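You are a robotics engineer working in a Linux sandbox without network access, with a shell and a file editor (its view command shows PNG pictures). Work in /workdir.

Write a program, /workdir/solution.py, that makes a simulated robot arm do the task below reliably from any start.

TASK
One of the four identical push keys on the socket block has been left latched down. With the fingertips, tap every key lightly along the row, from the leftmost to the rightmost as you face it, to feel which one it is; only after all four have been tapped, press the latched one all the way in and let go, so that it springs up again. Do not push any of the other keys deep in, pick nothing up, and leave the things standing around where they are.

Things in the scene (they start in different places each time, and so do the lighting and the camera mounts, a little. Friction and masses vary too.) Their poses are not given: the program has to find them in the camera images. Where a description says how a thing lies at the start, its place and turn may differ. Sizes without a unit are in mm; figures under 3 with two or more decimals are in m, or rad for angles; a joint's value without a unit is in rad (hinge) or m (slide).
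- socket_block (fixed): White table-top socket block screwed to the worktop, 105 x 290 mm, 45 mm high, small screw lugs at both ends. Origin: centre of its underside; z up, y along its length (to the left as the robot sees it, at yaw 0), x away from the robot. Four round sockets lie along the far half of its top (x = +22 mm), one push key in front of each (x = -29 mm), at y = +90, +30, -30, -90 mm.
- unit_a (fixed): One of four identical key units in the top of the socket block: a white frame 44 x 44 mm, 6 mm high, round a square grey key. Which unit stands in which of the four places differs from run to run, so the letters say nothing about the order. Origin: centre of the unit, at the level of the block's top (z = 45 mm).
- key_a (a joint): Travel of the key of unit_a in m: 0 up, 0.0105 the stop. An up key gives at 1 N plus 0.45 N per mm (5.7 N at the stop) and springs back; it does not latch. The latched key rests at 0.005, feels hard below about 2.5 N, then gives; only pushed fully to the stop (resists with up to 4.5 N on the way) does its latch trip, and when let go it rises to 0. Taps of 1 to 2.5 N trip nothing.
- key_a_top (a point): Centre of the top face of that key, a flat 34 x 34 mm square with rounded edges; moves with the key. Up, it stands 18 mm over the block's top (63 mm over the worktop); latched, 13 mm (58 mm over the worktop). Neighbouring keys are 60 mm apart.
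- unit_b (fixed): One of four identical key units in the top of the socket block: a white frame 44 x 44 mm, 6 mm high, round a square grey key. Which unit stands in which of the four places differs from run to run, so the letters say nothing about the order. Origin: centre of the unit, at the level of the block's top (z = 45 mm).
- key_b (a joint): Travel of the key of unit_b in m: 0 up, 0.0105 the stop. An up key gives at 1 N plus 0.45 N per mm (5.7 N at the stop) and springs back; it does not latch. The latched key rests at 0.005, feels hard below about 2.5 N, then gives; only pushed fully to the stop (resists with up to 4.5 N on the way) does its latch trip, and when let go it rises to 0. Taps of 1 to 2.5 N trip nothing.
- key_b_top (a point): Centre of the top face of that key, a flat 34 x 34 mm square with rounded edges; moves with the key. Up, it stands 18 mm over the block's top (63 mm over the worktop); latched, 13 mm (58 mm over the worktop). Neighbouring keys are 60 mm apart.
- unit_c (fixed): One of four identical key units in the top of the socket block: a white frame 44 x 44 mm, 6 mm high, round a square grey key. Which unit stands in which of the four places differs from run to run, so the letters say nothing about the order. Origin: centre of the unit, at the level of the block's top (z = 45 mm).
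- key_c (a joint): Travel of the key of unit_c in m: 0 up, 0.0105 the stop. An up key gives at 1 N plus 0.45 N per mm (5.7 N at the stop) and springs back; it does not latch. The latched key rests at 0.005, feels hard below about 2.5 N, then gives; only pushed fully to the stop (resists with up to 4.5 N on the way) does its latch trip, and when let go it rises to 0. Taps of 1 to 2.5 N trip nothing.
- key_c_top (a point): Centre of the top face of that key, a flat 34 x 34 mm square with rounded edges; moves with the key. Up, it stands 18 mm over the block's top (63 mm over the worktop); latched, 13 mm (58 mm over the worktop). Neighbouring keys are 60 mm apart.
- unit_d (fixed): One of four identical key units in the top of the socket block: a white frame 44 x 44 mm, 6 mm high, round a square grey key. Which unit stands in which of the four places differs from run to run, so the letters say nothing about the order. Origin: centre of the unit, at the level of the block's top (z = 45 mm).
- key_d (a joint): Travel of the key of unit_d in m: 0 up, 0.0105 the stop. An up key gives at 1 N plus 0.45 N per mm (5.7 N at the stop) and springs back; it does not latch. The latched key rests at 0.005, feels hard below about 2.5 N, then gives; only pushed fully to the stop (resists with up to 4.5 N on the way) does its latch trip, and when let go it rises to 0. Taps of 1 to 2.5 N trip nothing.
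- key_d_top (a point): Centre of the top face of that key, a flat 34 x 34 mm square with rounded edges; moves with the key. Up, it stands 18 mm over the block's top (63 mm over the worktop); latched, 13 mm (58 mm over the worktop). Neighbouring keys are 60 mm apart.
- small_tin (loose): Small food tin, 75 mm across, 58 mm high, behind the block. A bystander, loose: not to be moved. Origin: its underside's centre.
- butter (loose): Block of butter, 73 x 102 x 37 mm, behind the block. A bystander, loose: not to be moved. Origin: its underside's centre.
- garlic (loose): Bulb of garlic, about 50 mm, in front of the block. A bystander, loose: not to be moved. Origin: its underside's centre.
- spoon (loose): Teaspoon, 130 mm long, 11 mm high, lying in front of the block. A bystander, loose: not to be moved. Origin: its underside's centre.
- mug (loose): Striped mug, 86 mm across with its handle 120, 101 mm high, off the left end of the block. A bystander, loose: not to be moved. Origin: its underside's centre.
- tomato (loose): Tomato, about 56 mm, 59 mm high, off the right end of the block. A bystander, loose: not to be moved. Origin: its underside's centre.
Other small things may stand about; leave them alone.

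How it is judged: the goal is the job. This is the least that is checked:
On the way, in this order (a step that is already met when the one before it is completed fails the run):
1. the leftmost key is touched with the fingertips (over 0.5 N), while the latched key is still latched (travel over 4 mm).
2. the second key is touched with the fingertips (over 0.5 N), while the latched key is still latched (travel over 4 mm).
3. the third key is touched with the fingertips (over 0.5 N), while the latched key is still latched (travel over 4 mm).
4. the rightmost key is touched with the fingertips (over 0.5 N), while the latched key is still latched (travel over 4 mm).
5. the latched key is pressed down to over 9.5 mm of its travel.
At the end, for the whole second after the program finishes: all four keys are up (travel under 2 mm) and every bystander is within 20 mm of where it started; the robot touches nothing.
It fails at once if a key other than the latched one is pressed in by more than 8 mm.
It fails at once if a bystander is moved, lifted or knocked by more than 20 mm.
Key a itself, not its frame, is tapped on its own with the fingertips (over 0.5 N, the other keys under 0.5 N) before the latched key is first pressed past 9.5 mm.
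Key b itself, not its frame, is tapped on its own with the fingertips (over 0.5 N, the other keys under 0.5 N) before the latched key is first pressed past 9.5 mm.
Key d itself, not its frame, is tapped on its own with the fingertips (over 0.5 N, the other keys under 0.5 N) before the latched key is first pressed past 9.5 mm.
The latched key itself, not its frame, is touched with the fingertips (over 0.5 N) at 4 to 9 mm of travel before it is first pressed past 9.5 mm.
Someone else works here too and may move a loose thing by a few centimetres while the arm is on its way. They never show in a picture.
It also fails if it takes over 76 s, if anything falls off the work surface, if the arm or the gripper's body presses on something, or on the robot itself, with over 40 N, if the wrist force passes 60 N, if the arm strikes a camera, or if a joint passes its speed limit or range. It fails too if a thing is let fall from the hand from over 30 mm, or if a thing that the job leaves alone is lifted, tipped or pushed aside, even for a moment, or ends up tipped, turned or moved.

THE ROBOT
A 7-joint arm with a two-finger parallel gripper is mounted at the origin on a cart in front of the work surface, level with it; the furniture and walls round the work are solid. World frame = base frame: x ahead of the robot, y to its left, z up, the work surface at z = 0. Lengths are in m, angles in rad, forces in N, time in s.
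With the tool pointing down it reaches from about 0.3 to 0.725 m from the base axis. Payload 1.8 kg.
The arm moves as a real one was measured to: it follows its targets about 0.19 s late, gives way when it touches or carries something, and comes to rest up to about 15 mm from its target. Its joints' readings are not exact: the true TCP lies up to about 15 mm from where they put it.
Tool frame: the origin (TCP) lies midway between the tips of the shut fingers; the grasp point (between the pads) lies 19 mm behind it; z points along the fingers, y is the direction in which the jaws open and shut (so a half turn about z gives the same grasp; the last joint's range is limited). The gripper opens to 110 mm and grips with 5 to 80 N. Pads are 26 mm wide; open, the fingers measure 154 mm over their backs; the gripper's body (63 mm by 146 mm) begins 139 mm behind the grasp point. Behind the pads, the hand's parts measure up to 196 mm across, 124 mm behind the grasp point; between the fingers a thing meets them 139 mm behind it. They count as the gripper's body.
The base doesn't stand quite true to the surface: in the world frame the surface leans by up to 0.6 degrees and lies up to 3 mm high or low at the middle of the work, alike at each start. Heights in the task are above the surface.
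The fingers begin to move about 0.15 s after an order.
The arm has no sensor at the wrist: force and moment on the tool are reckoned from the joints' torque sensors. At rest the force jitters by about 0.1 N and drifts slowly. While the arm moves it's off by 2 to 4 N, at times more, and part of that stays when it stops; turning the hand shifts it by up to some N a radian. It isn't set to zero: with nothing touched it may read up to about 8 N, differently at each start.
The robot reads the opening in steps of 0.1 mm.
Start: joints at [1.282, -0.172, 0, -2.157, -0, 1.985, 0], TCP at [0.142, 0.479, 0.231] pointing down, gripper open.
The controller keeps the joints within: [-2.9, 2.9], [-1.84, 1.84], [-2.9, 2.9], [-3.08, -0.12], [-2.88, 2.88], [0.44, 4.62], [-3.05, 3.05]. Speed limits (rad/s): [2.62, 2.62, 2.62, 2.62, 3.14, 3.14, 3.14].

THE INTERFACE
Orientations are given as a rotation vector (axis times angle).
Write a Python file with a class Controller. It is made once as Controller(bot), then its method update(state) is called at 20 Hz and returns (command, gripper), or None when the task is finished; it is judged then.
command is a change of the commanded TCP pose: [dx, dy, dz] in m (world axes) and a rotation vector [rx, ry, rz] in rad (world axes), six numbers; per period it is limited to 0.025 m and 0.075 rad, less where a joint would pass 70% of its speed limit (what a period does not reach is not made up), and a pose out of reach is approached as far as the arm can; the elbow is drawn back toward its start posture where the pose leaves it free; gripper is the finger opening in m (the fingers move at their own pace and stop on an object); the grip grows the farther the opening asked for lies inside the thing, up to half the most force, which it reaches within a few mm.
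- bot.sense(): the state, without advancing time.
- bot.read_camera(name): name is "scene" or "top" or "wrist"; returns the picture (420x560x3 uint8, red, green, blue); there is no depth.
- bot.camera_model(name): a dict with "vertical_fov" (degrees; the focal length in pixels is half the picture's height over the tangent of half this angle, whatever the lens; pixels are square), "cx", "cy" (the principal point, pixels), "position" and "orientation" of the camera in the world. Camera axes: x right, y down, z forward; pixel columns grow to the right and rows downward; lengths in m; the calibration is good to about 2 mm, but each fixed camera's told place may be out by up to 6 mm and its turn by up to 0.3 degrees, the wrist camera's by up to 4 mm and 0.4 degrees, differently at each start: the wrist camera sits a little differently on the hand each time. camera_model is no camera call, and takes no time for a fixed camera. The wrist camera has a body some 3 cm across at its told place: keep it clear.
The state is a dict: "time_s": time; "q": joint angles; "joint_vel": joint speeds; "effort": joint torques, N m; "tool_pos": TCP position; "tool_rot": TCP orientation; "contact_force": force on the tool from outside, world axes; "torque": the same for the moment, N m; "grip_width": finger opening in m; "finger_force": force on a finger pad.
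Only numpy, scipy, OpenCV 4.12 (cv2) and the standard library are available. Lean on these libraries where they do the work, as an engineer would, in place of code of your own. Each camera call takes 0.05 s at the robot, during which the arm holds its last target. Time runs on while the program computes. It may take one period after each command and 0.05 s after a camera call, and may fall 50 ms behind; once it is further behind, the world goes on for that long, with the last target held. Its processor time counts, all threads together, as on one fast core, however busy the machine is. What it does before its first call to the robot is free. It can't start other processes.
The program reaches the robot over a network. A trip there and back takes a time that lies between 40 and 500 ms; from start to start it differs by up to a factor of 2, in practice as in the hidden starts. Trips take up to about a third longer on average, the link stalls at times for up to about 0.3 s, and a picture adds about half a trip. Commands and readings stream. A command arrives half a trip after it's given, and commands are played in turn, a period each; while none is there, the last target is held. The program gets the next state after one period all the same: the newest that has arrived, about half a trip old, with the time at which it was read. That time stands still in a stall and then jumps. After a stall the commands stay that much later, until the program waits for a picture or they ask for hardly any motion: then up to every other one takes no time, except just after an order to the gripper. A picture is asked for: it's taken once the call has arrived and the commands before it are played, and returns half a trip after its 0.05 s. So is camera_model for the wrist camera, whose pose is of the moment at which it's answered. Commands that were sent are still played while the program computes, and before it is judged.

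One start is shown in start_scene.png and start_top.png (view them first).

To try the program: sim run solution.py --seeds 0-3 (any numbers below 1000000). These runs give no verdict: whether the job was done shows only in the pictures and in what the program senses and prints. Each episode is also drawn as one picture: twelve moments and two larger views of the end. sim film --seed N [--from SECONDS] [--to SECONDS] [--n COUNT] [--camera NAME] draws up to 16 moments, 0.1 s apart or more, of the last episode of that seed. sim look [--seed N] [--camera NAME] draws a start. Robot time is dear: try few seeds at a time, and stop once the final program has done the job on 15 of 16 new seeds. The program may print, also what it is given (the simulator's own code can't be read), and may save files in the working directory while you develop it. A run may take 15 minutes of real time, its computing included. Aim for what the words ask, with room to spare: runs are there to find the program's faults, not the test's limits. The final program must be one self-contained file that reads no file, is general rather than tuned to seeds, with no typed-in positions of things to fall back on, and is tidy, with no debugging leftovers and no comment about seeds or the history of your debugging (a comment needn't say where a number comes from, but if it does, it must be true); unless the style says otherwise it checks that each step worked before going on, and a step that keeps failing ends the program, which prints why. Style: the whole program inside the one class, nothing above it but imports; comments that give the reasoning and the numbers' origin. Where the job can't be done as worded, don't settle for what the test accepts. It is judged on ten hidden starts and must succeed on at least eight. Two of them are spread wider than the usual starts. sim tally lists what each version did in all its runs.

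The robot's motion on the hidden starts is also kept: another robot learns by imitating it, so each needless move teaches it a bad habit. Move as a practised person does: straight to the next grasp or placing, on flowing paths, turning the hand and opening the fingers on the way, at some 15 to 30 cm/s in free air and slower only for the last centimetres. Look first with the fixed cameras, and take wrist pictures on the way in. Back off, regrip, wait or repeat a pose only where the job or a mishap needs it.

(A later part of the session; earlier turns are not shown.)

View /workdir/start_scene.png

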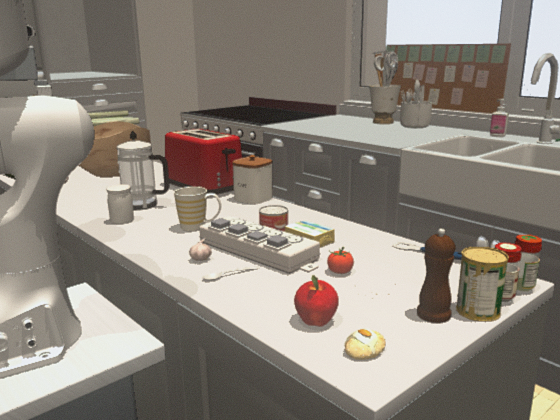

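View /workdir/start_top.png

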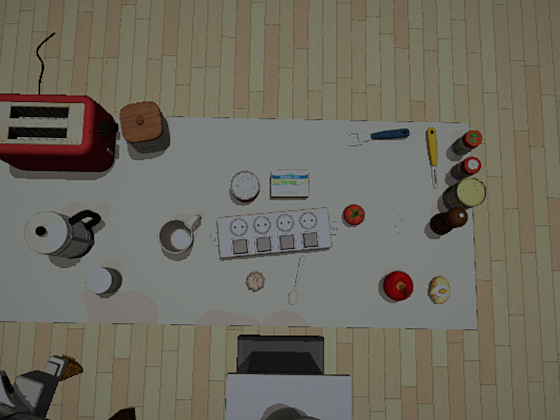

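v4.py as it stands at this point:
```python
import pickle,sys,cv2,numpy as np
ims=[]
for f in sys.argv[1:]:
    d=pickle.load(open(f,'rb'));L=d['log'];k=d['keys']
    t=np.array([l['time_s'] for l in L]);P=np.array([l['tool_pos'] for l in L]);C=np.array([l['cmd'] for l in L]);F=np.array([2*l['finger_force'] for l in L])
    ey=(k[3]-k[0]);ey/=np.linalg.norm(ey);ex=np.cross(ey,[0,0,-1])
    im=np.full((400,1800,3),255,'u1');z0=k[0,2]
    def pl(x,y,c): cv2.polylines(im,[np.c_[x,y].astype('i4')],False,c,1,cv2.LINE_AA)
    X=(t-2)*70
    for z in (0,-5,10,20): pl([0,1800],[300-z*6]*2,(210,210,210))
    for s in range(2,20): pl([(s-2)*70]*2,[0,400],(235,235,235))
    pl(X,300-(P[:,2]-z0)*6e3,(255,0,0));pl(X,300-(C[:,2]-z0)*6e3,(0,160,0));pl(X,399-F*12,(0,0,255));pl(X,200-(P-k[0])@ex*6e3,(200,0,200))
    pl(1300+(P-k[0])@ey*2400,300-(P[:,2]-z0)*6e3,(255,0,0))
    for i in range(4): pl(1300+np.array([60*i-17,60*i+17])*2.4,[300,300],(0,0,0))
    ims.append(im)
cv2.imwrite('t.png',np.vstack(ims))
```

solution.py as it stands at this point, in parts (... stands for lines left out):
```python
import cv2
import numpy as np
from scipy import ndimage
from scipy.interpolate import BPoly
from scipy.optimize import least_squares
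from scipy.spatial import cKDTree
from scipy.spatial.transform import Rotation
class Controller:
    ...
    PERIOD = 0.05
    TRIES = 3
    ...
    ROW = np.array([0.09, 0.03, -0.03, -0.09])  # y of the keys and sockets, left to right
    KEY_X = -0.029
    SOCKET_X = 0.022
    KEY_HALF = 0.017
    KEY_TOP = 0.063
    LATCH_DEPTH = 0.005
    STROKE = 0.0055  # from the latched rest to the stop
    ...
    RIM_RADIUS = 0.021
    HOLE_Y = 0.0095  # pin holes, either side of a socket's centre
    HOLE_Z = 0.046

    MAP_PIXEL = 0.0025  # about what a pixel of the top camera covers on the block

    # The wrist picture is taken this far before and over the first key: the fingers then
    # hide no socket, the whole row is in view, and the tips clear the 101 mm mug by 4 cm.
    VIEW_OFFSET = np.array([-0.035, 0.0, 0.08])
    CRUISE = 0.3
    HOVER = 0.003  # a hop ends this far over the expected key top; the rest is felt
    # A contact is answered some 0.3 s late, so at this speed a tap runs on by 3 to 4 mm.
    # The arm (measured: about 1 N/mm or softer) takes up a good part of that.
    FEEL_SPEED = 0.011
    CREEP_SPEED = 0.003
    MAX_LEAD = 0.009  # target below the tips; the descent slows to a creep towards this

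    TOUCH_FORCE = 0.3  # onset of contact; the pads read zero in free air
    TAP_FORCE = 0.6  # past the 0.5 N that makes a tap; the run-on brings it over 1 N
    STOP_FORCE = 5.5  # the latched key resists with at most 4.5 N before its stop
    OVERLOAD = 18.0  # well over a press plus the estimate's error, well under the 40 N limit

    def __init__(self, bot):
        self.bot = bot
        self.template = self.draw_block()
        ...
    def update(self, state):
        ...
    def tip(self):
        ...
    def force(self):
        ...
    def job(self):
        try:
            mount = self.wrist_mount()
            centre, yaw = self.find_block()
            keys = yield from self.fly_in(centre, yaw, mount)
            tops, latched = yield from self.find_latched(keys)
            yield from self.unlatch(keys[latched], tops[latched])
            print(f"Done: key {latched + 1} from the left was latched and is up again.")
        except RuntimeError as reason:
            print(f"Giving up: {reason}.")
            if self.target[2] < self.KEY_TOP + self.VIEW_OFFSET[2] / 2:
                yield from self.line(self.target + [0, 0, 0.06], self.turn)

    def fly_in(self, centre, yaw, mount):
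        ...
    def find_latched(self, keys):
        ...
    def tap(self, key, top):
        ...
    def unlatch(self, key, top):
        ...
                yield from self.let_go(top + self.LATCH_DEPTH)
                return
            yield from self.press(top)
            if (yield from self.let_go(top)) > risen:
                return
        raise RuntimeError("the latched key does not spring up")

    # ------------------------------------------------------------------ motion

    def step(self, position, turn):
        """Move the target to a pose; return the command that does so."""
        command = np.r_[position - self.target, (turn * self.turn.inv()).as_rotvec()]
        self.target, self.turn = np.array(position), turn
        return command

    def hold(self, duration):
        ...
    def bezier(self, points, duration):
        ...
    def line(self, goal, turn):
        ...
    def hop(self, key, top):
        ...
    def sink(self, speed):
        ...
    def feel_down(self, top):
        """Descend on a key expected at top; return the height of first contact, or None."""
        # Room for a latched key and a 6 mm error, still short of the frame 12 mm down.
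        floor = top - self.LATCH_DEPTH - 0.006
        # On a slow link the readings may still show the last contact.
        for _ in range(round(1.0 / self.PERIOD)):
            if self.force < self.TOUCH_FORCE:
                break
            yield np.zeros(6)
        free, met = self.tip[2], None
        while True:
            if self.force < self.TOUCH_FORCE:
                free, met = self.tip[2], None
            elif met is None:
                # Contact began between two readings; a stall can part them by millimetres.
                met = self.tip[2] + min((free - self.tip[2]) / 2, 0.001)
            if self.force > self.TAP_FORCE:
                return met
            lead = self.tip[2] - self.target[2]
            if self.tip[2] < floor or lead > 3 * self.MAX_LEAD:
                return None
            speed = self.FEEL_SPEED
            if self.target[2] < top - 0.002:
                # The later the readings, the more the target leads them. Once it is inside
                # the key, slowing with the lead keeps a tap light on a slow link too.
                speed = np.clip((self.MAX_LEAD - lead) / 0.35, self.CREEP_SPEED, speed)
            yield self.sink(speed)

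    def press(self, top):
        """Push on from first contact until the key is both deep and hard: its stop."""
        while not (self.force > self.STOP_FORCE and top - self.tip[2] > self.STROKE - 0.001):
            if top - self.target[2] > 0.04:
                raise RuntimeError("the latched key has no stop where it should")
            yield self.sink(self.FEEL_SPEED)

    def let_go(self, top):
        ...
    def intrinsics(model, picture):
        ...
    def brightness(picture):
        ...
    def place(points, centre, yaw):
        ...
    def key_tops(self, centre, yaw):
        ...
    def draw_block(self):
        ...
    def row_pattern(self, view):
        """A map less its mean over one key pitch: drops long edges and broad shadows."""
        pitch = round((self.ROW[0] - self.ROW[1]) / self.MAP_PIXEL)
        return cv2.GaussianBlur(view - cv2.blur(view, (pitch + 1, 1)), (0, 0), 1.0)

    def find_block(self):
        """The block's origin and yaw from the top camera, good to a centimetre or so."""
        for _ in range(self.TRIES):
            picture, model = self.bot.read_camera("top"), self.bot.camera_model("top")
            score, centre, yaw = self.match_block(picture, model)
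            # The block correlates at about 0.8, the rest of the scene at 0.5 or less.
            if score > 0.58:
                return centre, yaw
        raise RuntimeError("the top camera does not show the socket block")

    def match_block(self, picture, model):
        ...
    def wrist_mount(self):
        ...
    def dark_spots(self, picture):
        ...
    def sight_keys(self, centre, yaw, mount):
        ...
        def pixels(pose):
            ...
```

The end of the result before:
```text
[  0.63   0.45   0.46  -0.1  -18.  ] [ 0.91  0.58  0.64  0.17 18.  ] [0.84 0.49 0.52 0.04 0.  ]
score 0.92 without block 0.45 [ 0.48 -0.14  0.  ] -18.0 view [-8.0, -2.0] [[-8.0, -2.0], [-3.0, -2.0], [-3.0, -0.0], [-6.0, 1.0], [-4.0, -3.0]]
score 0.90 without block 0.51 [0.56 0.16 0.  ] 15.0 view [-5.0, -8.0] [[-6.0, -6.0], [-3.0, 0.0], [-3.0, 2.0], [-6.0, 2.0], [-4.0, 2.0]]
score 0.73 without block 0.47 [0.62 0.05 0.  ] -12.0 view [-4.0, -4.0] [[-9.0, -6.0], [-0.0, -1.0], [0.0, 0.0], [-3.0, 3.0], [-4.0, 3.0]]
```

```bash
cd /workdir; cat > v7.py <<'E'
import pickle,glob,numpy as np,cv2,sys
from multiprocessing import Pool
from scipy.spatial.transform import Rotation as R
from solution import Controller as C
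cv2.setNumThreads(1)
m={'vertical_fov': 44.2496, 'cx': 274.86, 'cy': 204.81, 'position': np.array([0.372, 0.048, 1.38]), 'orientation': np.array([-2.134,  2.165, -0.137])}
V={'a':lambda v:v-cv2.blur(v,(25,1)),
'b':lambda v:np.tanh((v-cv2.blur(v,(25,1)))/.1),
'c':lambda v:np.tanh((v-cv2.GaussianBlur(v,(0,0),3))/.05),
'd':lambda v:np.tanh((v-cv2.GaussianBlur(v,(0,0),5))/.1),
'e':lambda v:np.minimum(cv2.morphologyEx(v,cv2.MORPH_BLACKHAT,np.ones((1,19))),.3),
'f':lambda v:np.tanh((v-cv2.blur(v,(25,1)))/.05),
'g':lambda v:np.tanh((v-cv2.GaussianBlur(v,(0,0),2))/.05),
}
def run(k):
  c=C.__new__(C);c.row_pattern=V[k];c.template=c.draw_block();S=[]
  for f in sorted(glob.glob('tops/*')):
    im=cv2.imread(f)[...,::-1].copy()
    s,ce,y=c.match_block(im,m)
    P=c.place([[-.05,-.14,.05],[-.05,.14,.05],[.05,.14,.05],[.05,-.14,.05]],ce,y)
    u=R.from_rotvec(m['orientation']).inv().apply(P-m['position'])@c.intrinsics(m,im).T;u=(u[:,:2]/u[:,2:]).astype('i4')
    mk=cv2.dilate(cv2.fillPoly(np.zeros(im.shape[:2],'u1'),[u],1),np.ones((13,13)))
    s2=c.match_block(cv2.inpaint(im,mk,3,cv2.INPAINT_TELEA),m);S.append((s,s2[0],ce[0],ce[1],np.degrees(y)))
  S=np.array(S);print(k,np.sort(S[:,0])[:4].round(2),S.min(0).round(2),S.max(0).round(2),np.median(S,0).round(2))
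Pool(4).map(run,V)
E
python3 v7.py
```

```text
d [0.5  0.53 0.55 0.56] [  0.5    0.27   0.46  -0.1  -18.  ] [ 0.77  0.38  0.64  0.17 18.  ] [0.65 0.31 0.52 0.04 0.  ]
b [0.65 0.67 0.68 0.7 ] [  0.65   0.29   0.46  -0.1  -18.  ] [ 0.8   0.41  0.64  0.17 18.  ] [0.75 0.36 0.52 0.04 0.  ]
f [0.67 0.68 0.69 0.7 ] [  0.67   0.28   0.46  -0.1  -18.  ] [ 0.76  0.38  0.64  0.17 18.  ] [0.73 0.33 0.52 0.04 0.  ]
a [0.56 0.63 0.64 0.65] [  0.56   0.36   0.46  -0.1  -18.  ] [ 0.84  0.46  0.64  0.17 18.  ] [0.76 0.4  0.52 0.04 0.  ]
e [0.72 0.74 0.75 0.75] [  0.72   0.33   0.46  -0.1  -18.  ] [ 0.88  0.46  0.64  0.17 18.  ] [0.81 0.35 0.52 0.04 0.  ]
c [0.42 0.44 0.45 0.46] [  0.42   0.2    0.46  -0.1  -18.  ] [ 0.68  0.3   0.64  0.17 18.  ] [0.56 0.25 0.52 0.04 0.  ]
g [0.39 0.41 0.41 0.42] [  0.39   0.2    0.46  -0.1  -18.  ] [ 0.64  0.27  0.64  0.17 18.  ] [0.5  0.24 0.52 0.04 0.  ]
```

```bash
cd /workdir; python3 - <<'E'
s=open('solution.py').read()
def rep(a,b):
    global s
    assert s.count(a)==1,a
    s=s.replace(a,b)
rep('''        """A map less its mean over one key pitch: drops long edges and broad shadows."""
''','''        """Whether each spot of a map is lighter or darker than its mean over one key pitch.

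        That drops long edges and broad shadows. Saturating at 5 % contrast, just over the
        noise, keeps a hard shadow's edge from outweighing the keys.
        """
''')
rep("cv2.GaussianBlur(view - cv2.blur(view, (pitch + 1, 1)), (0, 0), 1.0)","np.tanh((view - cv2.blur(view, (pitch + 1, 1))) / 0.05)")
rep('''correlates at about 0.8, the rest of the scene at 0.5 or less.
            if score > 0.58''','''correlates at about 0.7, the rest of the scene at under 0.4.
            if score > 0.48''')
open('solution.py','w').write(s)
E
rm data/r_*; sh mkdbg.sh; sim run dbg.py --seeds 106,111,120,132; python3 v4.py data/r_*
```

View /workdir/t.png

```text
seed 106: ran (22.82 s, 0.08 s of it while the program computed)
  peaks (forces smoothed over 0.04 s; joint_speed as a share of its limit): {'wrist_N': 8.42, 'joint_speed': 0.18}
  printed:
    top [505.  10.   0.] 0.0 wrist-top [[14.6, 5.8, 7.0], [10.9, 5.8, 7.0]]
    Key tops felt at [64.9 69.4 69.1 68.6] mm
    Done: key 1 from the left was latched and is up again.
    /workdir/data/r_505_10.pkl
    contact key 0 t 9.74-10.34 peak 2.32 z first/min/last [-5.  -6.1 -5.7] xy [4.3 3.8] slide [0.3 0.1]
    contact key 1 t 11.85-12.44 peak 1.43 z first/min/last [-0.9 -2.6 -1.9] xy [-2.1  1.6] slide [0.5 0.1]
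    contact key 2 t 13.79-14.49 peak 1.44 z first/min/last [-1.2 -3.  -0.9] xy [-1.2  1.5] slide [1.3 0.5]
    contact key 3 t 15.84-16.51 peak 2.16 z first/min/last [-1.6 -3.8 -3.1] xy [-2.4  1.7] slide [0.5 0.4]
    contact key 0 t 18.05-20.61 peak 7.82 z first/min/last [ -5.4 -11.7  -1.3] xy [-6.7 -2.4] slide [7.1 1.1]
seed 111: ran (21.64 s, 0.09 s of it while the program computed)
  peaks (forces smoothed over 0.04 s; joint_speed as a share of its limit): {'wrist_N': 9.09, 'joint_speed': 0.19}
  printed:
    top [478.  -4.   0.] 6.0 wrist-top [[8.2, 2.5, 7.6], [8.3, 2.5, 7.6]]
    Key tops felt at [69.3 68.9 68.5 63.3] mm
    Done: key 4 from the left was latched and is up again.
    /workdir/data/r_477_-4.pkl
    contact key 0 t 6.56-6.72 peak 0.09 z first/min/last [-1.9 -2.6 -2.6] xy [29.1  3.5] slide [0.5 0.1]
    contact key 0 t 7.86-8.05 peak 1.71 z first/min/last [-13.8 -14.6 -14.3] xy [31.3  3.7] slide [0.5 0.1]
    contact key 0 t 9.26-9.86 peak 1.35 z first/min/last [-1.5 -3.2 -1.4] xy [4.3 2.2] slide [1.  0.1]
    contact key 1 t 11.37-11.97 peak 1.54 z first/min/last [-1.9 -4.  -2.1] xy [-2.2  0.8] slide [1.2 0.3]
    contact key 2 t 13.16-13.76 peak 1.39 z first/min/last [-2.  -3.9 -2.1] xy [-4.4  0.4] slide [2.1 0.6]
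    contact key 3 t 15.47-16.05 peak 2.29 z first/min/last [-7.2 -8.  -7.6] xy [-4.7 -0.1] slide [0.7 0.2]
    contact key 3 t 17.07-19.61 peak 8.75 z first/min/last [ -7.1 -13.7  -2.8] xy [ 0.3 -1.3] slide [2.8 0.6]
seed 120: ran (21.22 s, 0.15 s of it while the program computed)
  peaks (forces smoothed over 0.04 s; joint_speed as a share of its limit): {'wrist_N': 8.77, 'joint_speed': 0.18}
  printed:
    top [506.  39.   0.] 6.0 wrist-top [[12.2, 8.3, 5.6], [10.1, 8.0, 5.6]]
    Key tops felt at [64.8 69.4 69.  68.8] mm
    Done: key 1 from the left was latched and is up again.
    /workdir/data/r_505_38.pkl
    contact key 0 t 7.15-7.59 peak 1.60 z first/min/last [-11.1 -12.5 -12.1] xy [30.6  8.2] slide [1.8 0.5]
    contact key 0 t 9.00-9.52 peak 2.30 z first/min/last [-3.6 -4.6 -4.1] xy [4.2 3.8] slide [0.3 0.1]
    contact key 1 t 10.80-11.33 peak 1.47 z first/min/last [ 0.5 -1.2  0.3] xy [-2.   0.3] slide [0.9 0.1]
    contact key 2 t 12.60-13.18 peak 1.43 z first/min/last [ 0.6 -1.4 -0.7] xy [-1.4  1. ] slide [0.5 0.2]
    contact key 3 t 14.39-15.07 peak 1.79 z first/min/last [ 0.1 -2.1 -0.5] xy [-4.7  0.7] slide [1.8 0.9]
    contact key 0 t 16.70-19.15 peak 8.20 z first/min/last [ -3.8 -10.2   1.2] xy [-1.7 -2.5] slide [4.5 1. ]
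seed 132: ran (19.57 s, 0.12 s of it while the program computed)
  peaks (forces smoothed over 0.04 s; joint_speed as a share of its limit): {'wrist_N': 8.24, 'joint_speed': 0.18}
  printed:
    top [533. -28.   0.] 15.0 wrist-top [[6.7, 4.1, 7.2], [1.6, 2.8, 7.2]]
    Key tops felt at [69.2 69.1 64.2 68.7] mm
    Done: key 3 from the left was latched and is up again.
    /workdir/data/r_532_-27.pkl
    contact key 0 t 6.41-6.78 peak 1.00 z first/min/last [-1.5 -2.2 -2.2] xy [21.8  4.1] slide [0.2 0.1]
    contact key 0 t 7.81-8.40 peak 1.19 z first/min/last [-0.8 -2.3 -0.8] xy [6.6 3.2] slide [0.8 0.1]
    contact key 1 t 9.81-10.31 peak 1.41 z first/min/last [-1.2 -3.  -1.7] xy [-2.2 -0. ] slide [0.8 0.2]
    contact key 2 t 11.96-12.41 peak 2.27 z first/min/last [-6.4 -6.9 -6.2] xy [-6.2 -0.3] slide [1.1 0.2]
    contact key 3 t 13.50-13.99 peak 1.08 z first/min/last [-1.7 -2.4 -1.3] xy [-5.8 -1.1] slide [2.  0.3]
    contact key 2 t 14.90-17.55 peak 7.95 z first/min/last [ -6.2 -12.6  -2.4] xy [3. 0.] slide [2.  0.2]
seed 106 drawn, picture: /workdir/pics/film_13_106.png
seed 111 drawn, picture: /workdir/pics/film_13_111.png
seed 120 drawn, picture: /workdir/pics/film_13_120.png
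seed 132 drawn, picture: /workdir/pics/film_13_132.png
4 run
```

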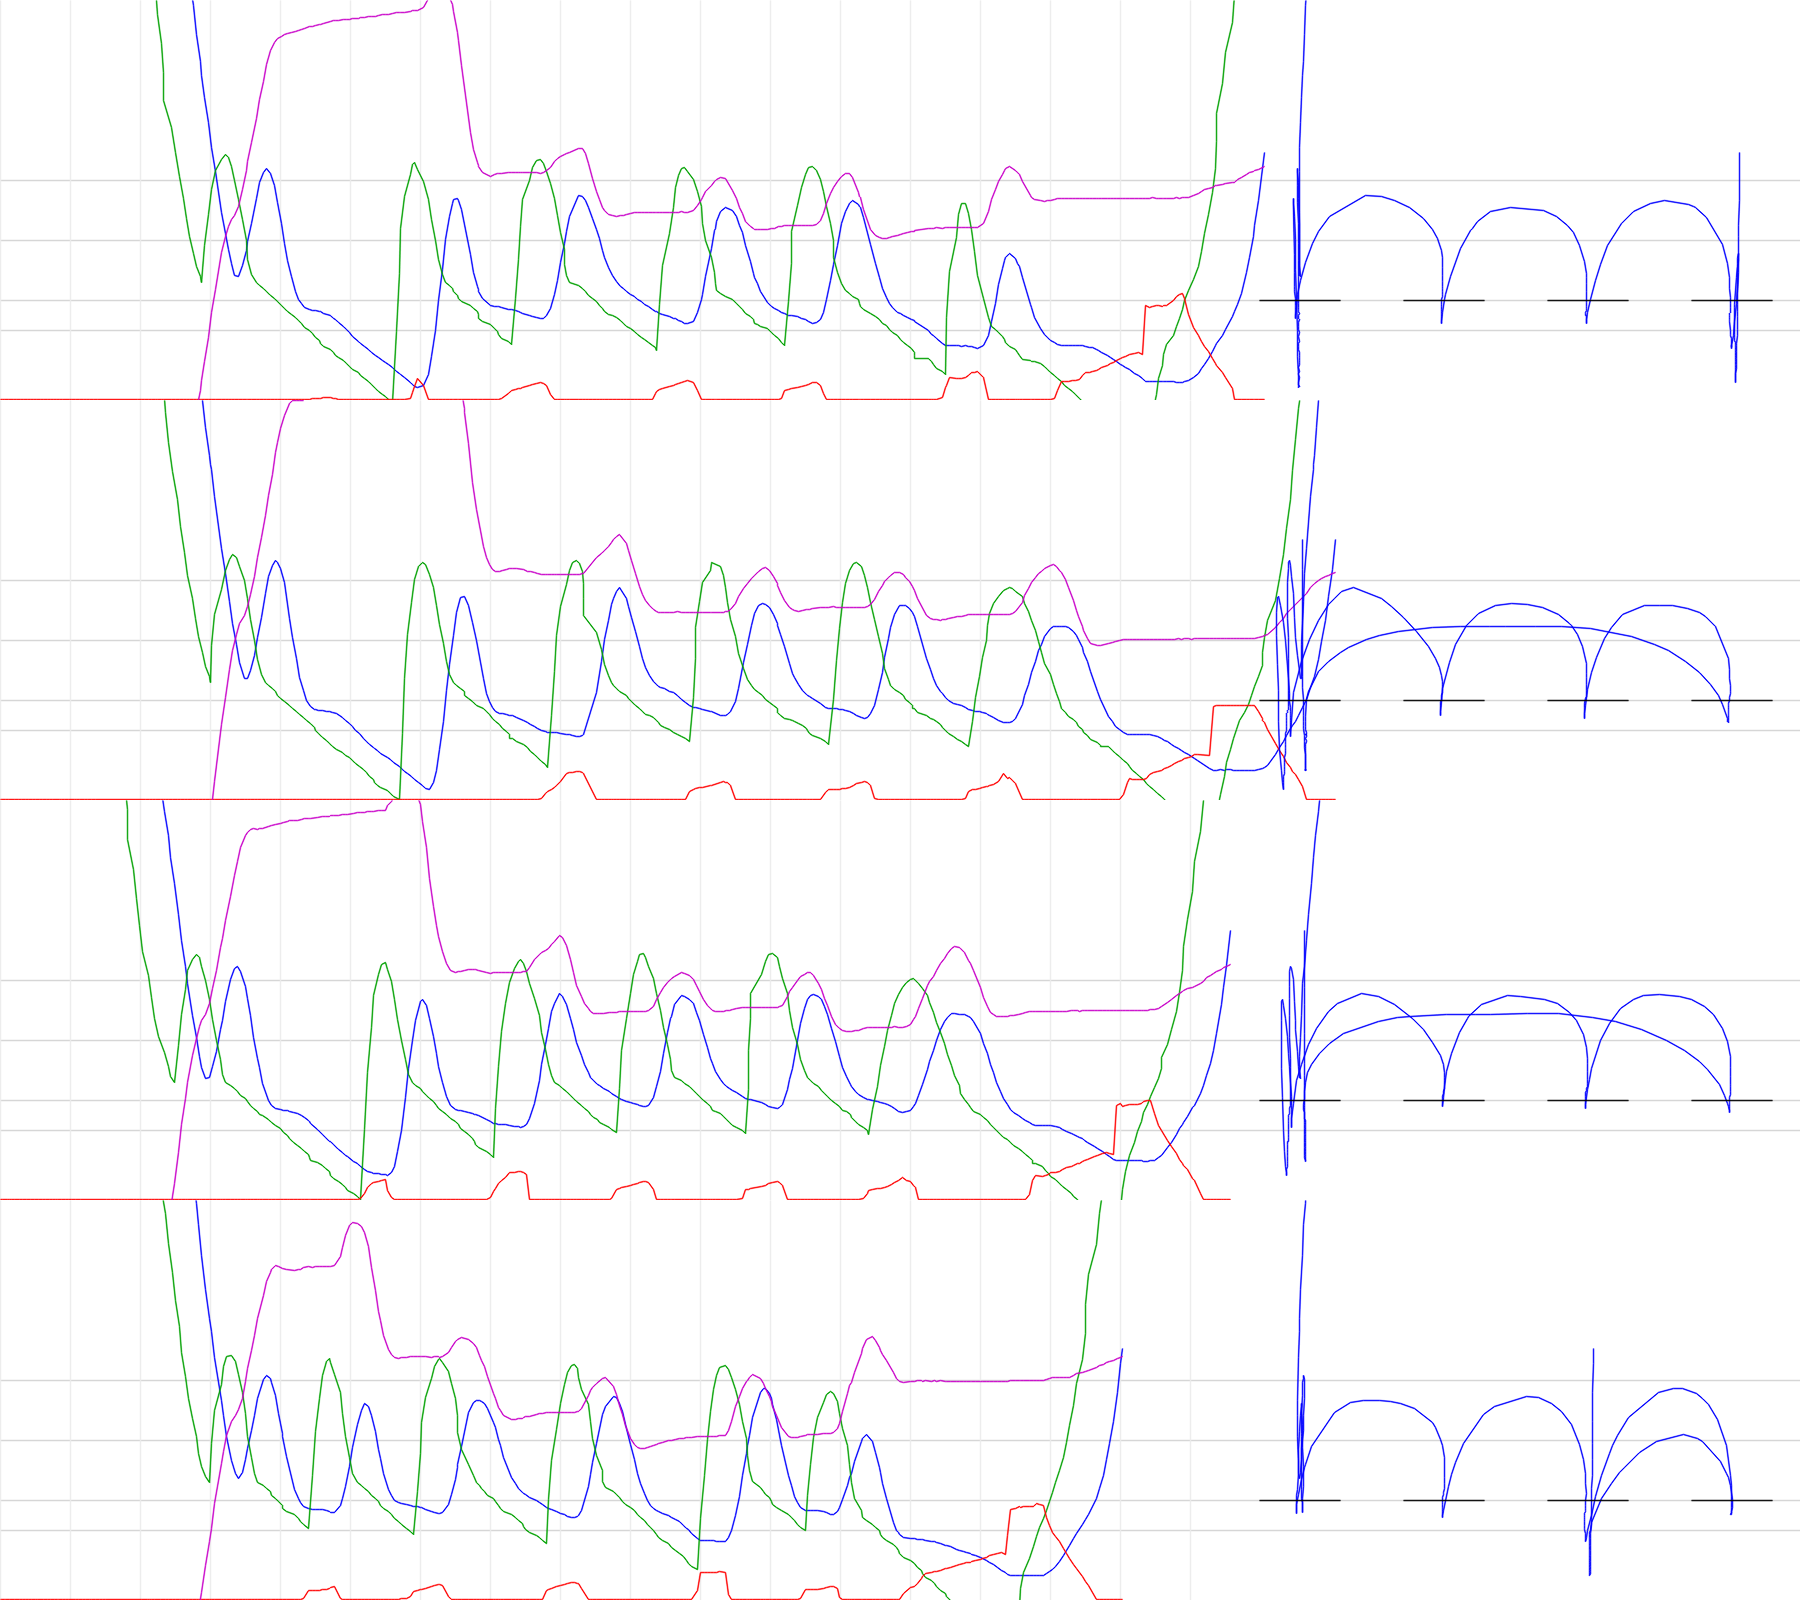

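```bash
cd /workdir; python3 - <<'E'
s=open('solution.py').read()
def rep(a,b):
    global s
    assert s.count(a)==1,a
    s=s.replace(a,b)
rep('''            lead = self.tip[2] - self.target[2]
            if self.tip[2] < floor or lead > 3 * self.MAX_LEAD:
''','''            # The arm may rest up to 15 mm short of its target.
            if self.tip[2] < floor or self.target[2] < floor - 0.015:
''')
rep('''                speed = np.clip(''','''                lead = self.tip[2] - self.target[2]
                speed = np.clip(''')
open('solution.py','w').write(s)
E
rm data/r_*; sh mkdbg.sh; sim run dbg.py --seeds 111,120,200,201; python3 v4.py data/r_*
```

View /workdir/t.png

```text
seed 111: ran (18.29 s, 0.09 s of it while the program computed)
  peaks (forces smoothed over 0.04 s; joint_speed as a share of its limit): {'wrist_N': 9.15, 'joint_speed': 0.19}
  printed:
    top [478.  -4.   0.] 6.0 wrist-top [[8.2, 2.5, 7.6], [8.3, 2.5, 7.6]]
    Key tops felt at [69.1 68.7 68.5 63.2] mm
    Done: key 4 from the left was latched and is up again.
    /workdir/data/r_477_-4.pkl
    contact key 0 t 5.87-6.35 peak 3.66 z first/min/last [-1.7 -4.  -3.2] xy [-0.1 -0.2] slide [1.2 0.1]
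    contact key 1 t 7.92-8.55 peak 1.74 z first/min/last [-1.8 -4.1 -2.7] xy [ 0.7 -1. ] slide [0.9 0.1]
    contact key 2 t 9.86-10.41 peak 1.42 z first/min/last [-2.3 -4.  -2.3] xy [-3.  -0.8] slide [1.4 0.4]
    contact key 3 t 12.08-12.65 peak 2.47 z first/min/last [-7.2 -8.5 -7.6] xy [-5.5  0. ] slide [1.2 0.2]
    contact key 3 t 13.67-16.22 peak 8.73 z first/min/last [ -7.3 -13.8  -2.7] xy [ 0.1 -1.6] slide [2.9 0.6]
seed 120: ran (17.82 s, 0.15 s of it while the program computed)
  peaks (forces smoothed over 0.04 s; joint_speed as a share of its limit): {'wrist_N': 8.64, 'joint_speed': 0.18}
  printed:
    top [506.  39.   0.] 6.0 wrist-top [[12.2, 8.3, 5.6], [10.1, 8.0, 5.6]]
    Key tops felt at [64.9 69.3 69.2 68.7] mm
    Done: key 1 from the left was latched and is up again.
    /workdir/data/r_505_38.pkl
    contact key 0 t 5.67-6.19 peak 2.39 z first/min/last [-4.  -4.7 -3.8] xy [0.3 0.1] slide [1.3 0.3]
    contact key 1 t 7.40-8.00 peak 1.44 z first/min/last [ 1.  -1.1  1. ] xy [0.4 0.5] slide [1.2 0.3]
    contact key 2 t 9.28-9.83 peak 1.36 z first/min/last [ 0.4 -1.2  0.3] xy [-1.5 -0.4] slide [0.9 0.3]
    contact key 3 t 11.00-11.64 peak 1.49 z first/min/last [ 0.2 -1.8 -0.5] xy [-4.9 -0.4] slide [1.6 0.7]
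    contact key 0 t 13.32-15.72 peak 8.42 z first/min/last [ -3.7 -10.2   0.5] xy [-1.3 -3.7] slide [4.7 1. ]
seed 200: ran (16.82 s, 0.15 s of it while the program computed)
  peaks (forces smoothed over 0.04 s; joint_speed as a share of its limit): {'wrist_N': 7.91, 'joint_speed': 0.16}
  printed:
    top [552.  29.   0.] -12.0 wrist-top [[11.3, 6.0, 4.3], [15.4, 5.2, 4.3]]
    Key tops felt at [65.4 69.3 69.4 69. ] mm
    Done: key 1 from the left was latched and is up again.
    /workdir/data/r_551_29.pkl
    contact key 0 t 5.68-6.17 peak 2.34 z first/min/last [-1.8 -2.6 -1.8] xy [-1.1  1.3] slide [1.2 0.4]
    contact key 1 t 7.03-7.48 peak 2.92 z first/min/last [1.  0.1 1.6] xy [4.4 1. ] slide [0.9 1.3]
    contact key 2 t 8.43-8.94 peak 1.07 z first/min/last [2.3 1.1 2.1] xy [-2.2  1.7] slide [0.9 1.2]
    contact key 3 t 10.33-10.90 peak 1.46 z first/min/last [ 1.5 -0.3  1.4] xy [-1.7  2.4] slide [1.1 1.2]
    contact key 0 t 12.24-14.71 peak 7.47 z first/min/last [-1.8 -8.3  1.9] xy [-6.1  0. ] slide [6.1 0.2]
seed 201: ran (18.62 s, 0.11 s of it while the program computed)
  peaks (forces smoothed over 0.04 s; joint_speed as a share of its limit): {'wrist_N': 9.19, 'joint_speed': 0.19}
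  printed:
    top [540. -94.   0.] 3.0 wrist-top [[8.4, -7.9, 5.1], [8.6, -7.9, 5.1]]
    Key tops felt at [64.4 69.1 68.9 68.4] mm
    Done: key 1 from the left was latched and is up again.
    /workdir/data/r_539_-94.pkl
    contact key 0 t 6.41-7.07 peak 2.55 z first/min/last [-3.9 -5.3 -4.4] xy [0.1 0.1] slide [1.3 0.1]
    contact key 1 t 8.18-8.88 peak 1.41 z first/min/last [ 0.7 -1.1  0.9] xy [-1.4  0.2] slide [1.9 0.5]
    contact key 2 t 9.93-10.53 peak 1.31 z first/min/last [ 0.4 -1.   0.3] xy [-6.6  1. ] slide [2.1 0.6]
    contact key 3 t 11.57-12.28 peak 1.26 z first/min/last [ 0.4 -1.1  0.1] xy [-5.3  0.1] slide [2.2 0.4]
    contact key 0 t 13.78-16.48 peak 8.99 z first/min/last [ -3.9 -10.4   0.5] xy [3.5 2.4] slide [2.3 1. ]
seed 111 drawn, picture: /workdir/pics/film_17_111.png
seed 120 drawn, picture: /workdir/pics/film_17_120.png
seed 200 drawn, picture: /workdir/pics/film_17_200.png
seed 201 drawn, picture: /workdir/pics/film_17_201.png
4 run
```

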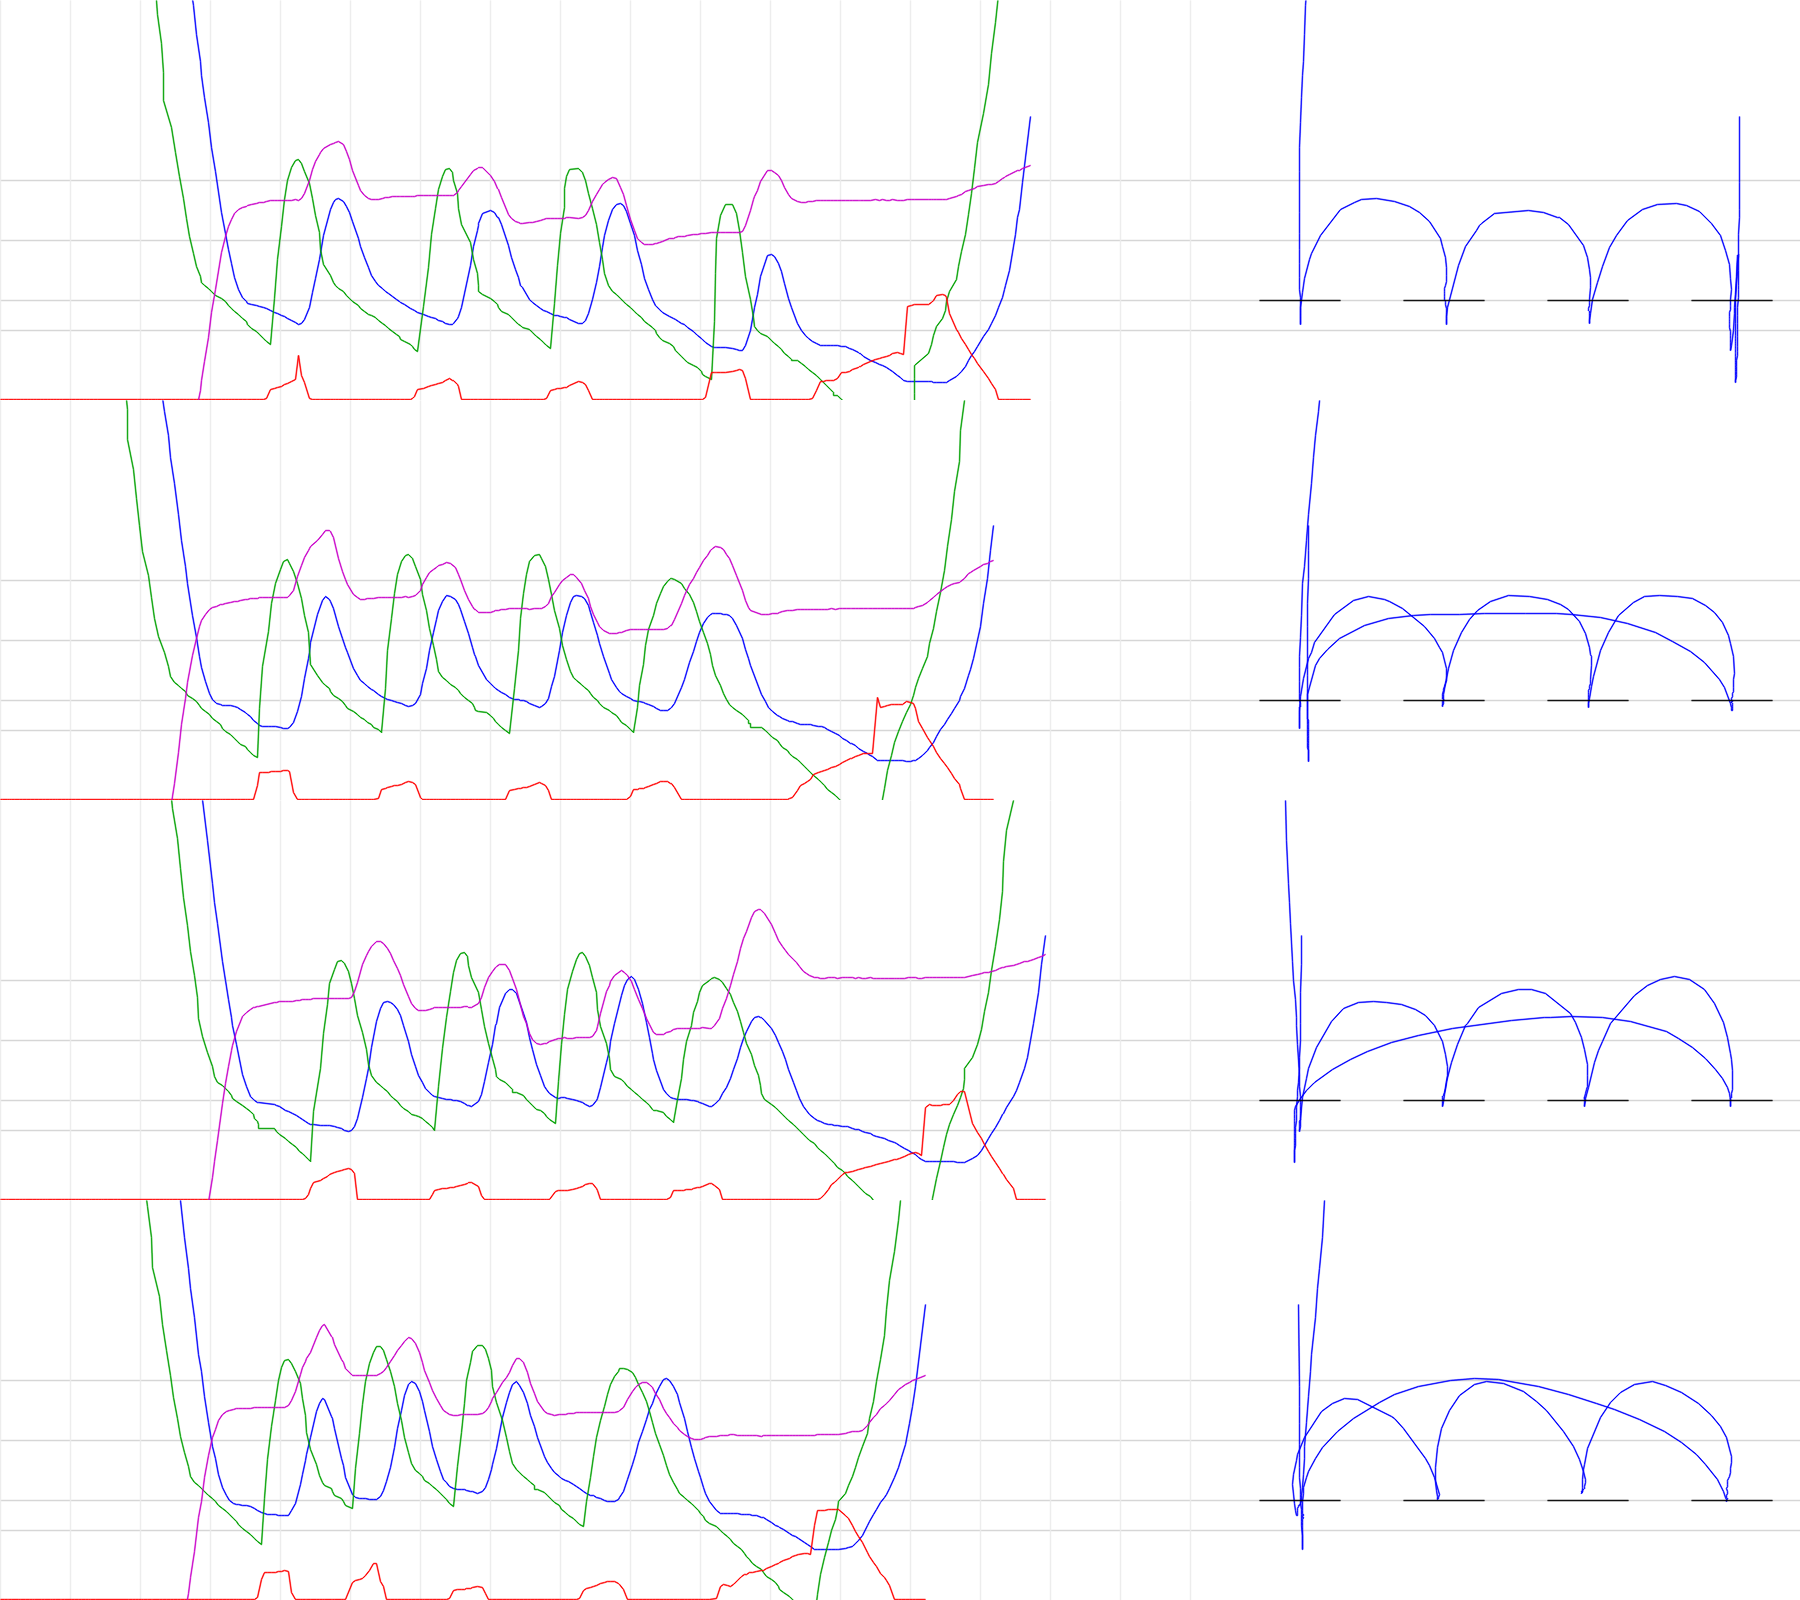

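```bash
cd /workdir; python3 - <<'E'
s=open('solution.py').read()
def rep(a,b):
    global s
    assert s.count(a)==1,a
    s=s.replace(a,b)
rep('''    # A contact is answered some 0.3 s late, so at this speed a tap runs on by 3 to 4 mm.
    # The arm (measured: about 1 N/mm or softer) takes up a good part of that.
    FEEL_SPEED = 0.011
''','''    # A contact is answered some 0.3 s late, so at this speed a tap runs on by under 3 mm.
    # The arm (measured: about 1 N/mm or softer) takes up a good part of that.
    FEEL_SPEED = 0.0085
    PRESS_SPEED = 0.012  # runs on past the stop by only a few newtons
''')
rep('''            yield self.sink(self.FEEL_SPEED)
''','''            yield self.sink(self.PRESS_SPEED)
''')
rep("MAX_LEAD = 0.009 ","MAX_LEAD = 0.008 ")
rep("the run-on brings it over 1 N","the run-on brings it to 1 N or more")
rep('''is up again.")
''','''is up again.")
            print("The contacts, in order, peaked at", self.contact_peaks(), "N")
''')
rep('''    # ------------------------------------------------------------------ motion
''','''    def contact_peaks(self):
        """The greatest force of each separate contact: four taps and a press if all went well."""
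        forces = np.array(self.trace)[:, 1]
        labels, count = ndimage.label(forces > self.TOUCH_FORCE)
        return np.round(ndimage.maximum(forces, labels, range(1, count + 1)), 1)

    # ------------------------------------------------------------------ motion
''')
rep("    CRUISE = 0.3\n","    CRUISE = 0.3  # top speed in free air\n")
open('solution.py','w').write(s)
E
sim run solution.py --seeds 300-303
```

```text
seed 300: ran (19.52 s, 0.16 s of it while the program computed)
  peaks (forces smoothed over 0.04 s; joint_speed as a share of its limit): {'wrist_N': 8.51, 'joint_speed': 0.19}
  printed:
    Key tops felt at [64.2 68.8 68.4 68. ] mm
    Done: key 1 from the left was latched and is up again.
    The contacts, in order, peaked at [2.2 1.3 1.5 1.5 8.3] N
seed 301: ran (17.43 s, 0.2 s of it while the program computed)
  peaks (forces smoothed over 0.04 s; joint_speed as a share of its limit): {'wrist_N': 7.43, 'joint_speed': 0.16}
  printed:
    Key tops felt at [70.1 70.1 64.9 69.9] mm
    Done: key 3 from the left was latched and is up again.
    The contacts, in order, peaked at [1.  1.3 2.2 0.8 0.7 7.3] N
seed 302: ran (17.47 s, 0.28 s of it while the program computed)
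  peaks (forces smoothed over 0.04 s; joint_speed as a share of its limit): {'wrist_N': 8.16, 'joint_speed': 0.16}
  printed:
    Key tops felt at [70.  69.7 69.5 64.2] mm
    Done: key 4 from the left was latched and is up again.
    The contacts, in order, peaked at [0.9 1.1 1.2 1.8 7.9] N
seed 303: ran (18.41 s, 0.13 s of it while the program computed)
  peaks (forces smoothed over 0.04 s; joint_speed as a share of its limit): {'wrist_N': 8.43, 'joint_speed': 0.19}
  printed:
    Key tops felt at [69.4 63.8 68.4 68. ] mm
    Done: key 2 from the left was latched and is up again.
    The contacts, in order, peaked at [0.9 2.2 1.3 1.4 8.1] N
seed 300 drawn, picture: /workdir/pics/film_21_300.png
seed 301 drawn, picture: /workdir/pics/film_21_301.png
seed 302 drawn, picture: /workdir/pics/film_21_302.png
seed 303 drawn, picture: /workdir/pics/film_21_303.png
4 run
```

```bash
cd /workdir; rm data/r_*; sh mkdbg.sh; sim run dbg.py --seeds 301; python3 v4.py data/r_*
```

View /workdir/t.png

```text
seed 301: ran (17.57 s, 0.12 s of it while the program computed)
  peaks (forces smoothed over 0.04 s; joint_speed as a share of its limit): {'wrist_N': 7.63, 'joint_speed': 0.16}
  printed:
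    top [612.  -4.   0.] 15.0 wrist-top [[11.6, 7.7, 6.6], [11.4, 7.7, 6.6]]
    Key tops felt at [70.3 70.1 64.8 69.8] mm
    Done: key 3 from the left was latched and is up again.
    The contacts, in order, peaked at [1.  1.3 2.2 0.7 0.8 7.5] N
    /workdir/data/r_611_-3.pkl
    contact key 0 t 5.55-6.05 peak 1.02 z first/min/last [ 0.3 -0.1  0.6] xy [-2.1 -0.6] slide [2.  0.8]
    contact key 1 t 7.33-7.95 peak 1.34 z first/min/last [ 0.6 -1.1  0.3] xy [-2.5  2.8] slide [2.  0.1]
    contact key 2 t 9.79-10.32 peak 2.19 z first/min/last [-4.6 -5.2 -4.8] xy [-4.5  3.3] slide [0.5 0.1]
    contact key 3 t 11.38-11.87 peak 0.76 z first/min/last [ 0.3 -0.2  0.1] xy [-4.7  0.3] slide [1.  1.3]
    contact key 2 t 12.82-15.52 peak 7.55 z first/min/last [ -5.3 -11.1  -0.5] xy [5. 3.] slide [1.7 0.3]
seed 301 drawn, picture: /workdir/pics/film_22_301.png
1 run
```

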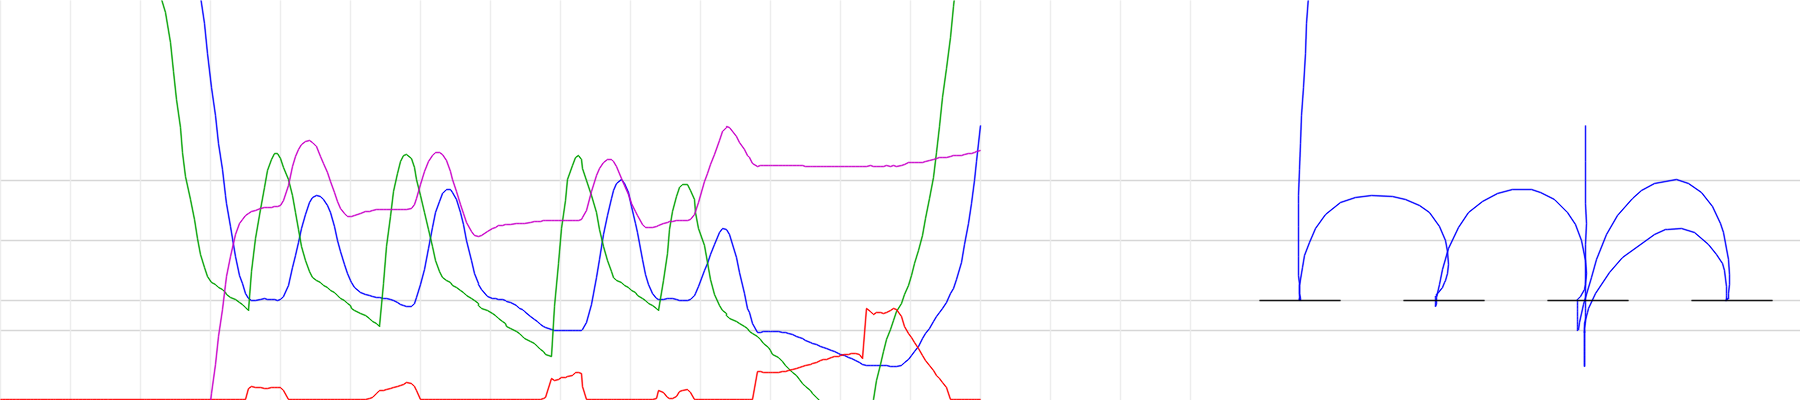

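```bash
cd /workdir; sed -i 's|^    TAP_FORCE = .*|    TAP_FORCE = 0.9  # well past the 0.5 N that makes a tap; the run-on adds 0.5 N or so|' solution.py; sim run solution.py --seeds 400-403; sim run solution.py --seeds 404-407
```

```text
seed 400: ran (19.12 s, 0.13 s of it while the program computed)
  peaks (forces smoothed over 0.04 s; joint_speed as a share of its limit): {'wrist_N': 8.33, 'joint_speed': 0.18}
  printed:
    Key tops felt at [70.1 69.3 63.7 68.2] mm
    Done: key 3 from the left was latched and is up again.
    The contacts, in order, peaked at [3.  1.5 2.2 1.5 8. ] N
seed 401: ran (19.04 s, 0.16 s of it while the program computed)
  peaks (forces smoothed over 0.04 s; joint_speed as a share of its limit): {'wrist_N': 8.44, 'joint_speed': 0.16}
  printed:
    Key tops felt at [70.1 69.7 69.7 64.3] mm
    Done: key 4 from the left was latched and is up again.
    The contacts, in order, peaked at [3.2 1.6 1.8 2.2 8.3] N
seed 402: ran (16.67 s, 0.13 s of it while the program computed)
  peaks (forces smoothed over 0.04 s; joint_speed as a share of its limit): {'wrist_N': 7.77, 'joint_speed': 0.15}
  printed:
    Key tops felt at [66.2 71.2 70.1 69.6] mm
    Done: key 1 from the left was latched and is up again.
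    The contacts, in order, peaked at [2.2 7.5 1.4 1.4 7.4] N
seed 403: ran (19.52 s, 0.12 s of it while the program computed)
  peaks (forces smoothed over 0.04 s; joint_speed as a share of its limit): {'wrist_N': 9.34, 'joint_speed': 0.16}
  printed:
    Key tops felt at [70.2 70.  69.7 64.6] mm
    Done: key 4 from the left was latched and is up again.
    The contacts, in order, peaked at [3.3 2.7 2.4 2.3 9. ] N
seed 400 drawn, picture: /workdir/pics/film_26_400.png
seed 401 drawn, picture: /workdir/pics/film_26_401.png
seed 402 drawn, picture: /workdir/pics/film_26_402.png
seed 403 drawn, picture: /workdir/pics/film_26_403.png
4 run
seed 404: ran (20.42 s, 0.11 s of it while the program computed)
  peaks (forces smoothed over 0.04 s; joint_speed as a share of its limit): {'wrist_N': 9.68, 'joint_speed': 0.16}
  printed:
    Key tops felt at [70.3 65.1 69.6 69.1] mm
    Done: key 2 from the left was latched and is up again.
    The contacts, in order, peaked at [2.5 2.2 1.7 2.  9.4] N
seed 405: ran (20.63 s, 0.12 s of it while the program computed)
  peaks (forces smoothed over 0.04 s; joint_speed as a share of its limit): {'wrist_N': 9.36, 'joint_speed': 0.2}
  printed:
    Key tops felt at [68.7 68.5 68.4 63.4] mm
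    Done: key 4 from the left was latched and is up again.
    The contacts, in order, peaked at [3.1 3.  0.7 3.2 2.3 9.1] N
seed 406: ran (17.95 s, 0.14 s of it while the program computed)
  peaks (forces smoothed over 0.04 s; joint_speed as a share of its limit): {'wrist_N': 8.13, 'joint_speed': 0.16}
  printed:
    Key tops felt at [70.3 69.8 69.7 64.2] mm
    Done: key 4 from the left was latched and is up again.
    The contacts, in order, peaked at [1.3 1.5 1.5 2.2 7.9] N
seed 407: ran (19.72 s, 0.17 s of it while the program computed)
  peaks (forces smoothed over 0.04 s; joint_speed as a share of its limit): {'wrist_N': 9.44, 'joint_speed': 0.17}
  printed:
    Key tops felt at [69.9 69.7 69.1 63.9] mm
    Done: key 4 from the left was latched and is up again.
    The contacts, in order, peaked at [1.4 1.4 2.7 2.2 9. ] N
seed 404 drawn, picture: /workdir/pics/film_30_404.png
seed 405 drawn, picture: /workdir/pics/film_30_405.png
seed 406 drawn, picture: /workdir/pics/film_30_406.png
seed 407 drawn, picture: /workdir/pics/film_30_407.png
4 run
```

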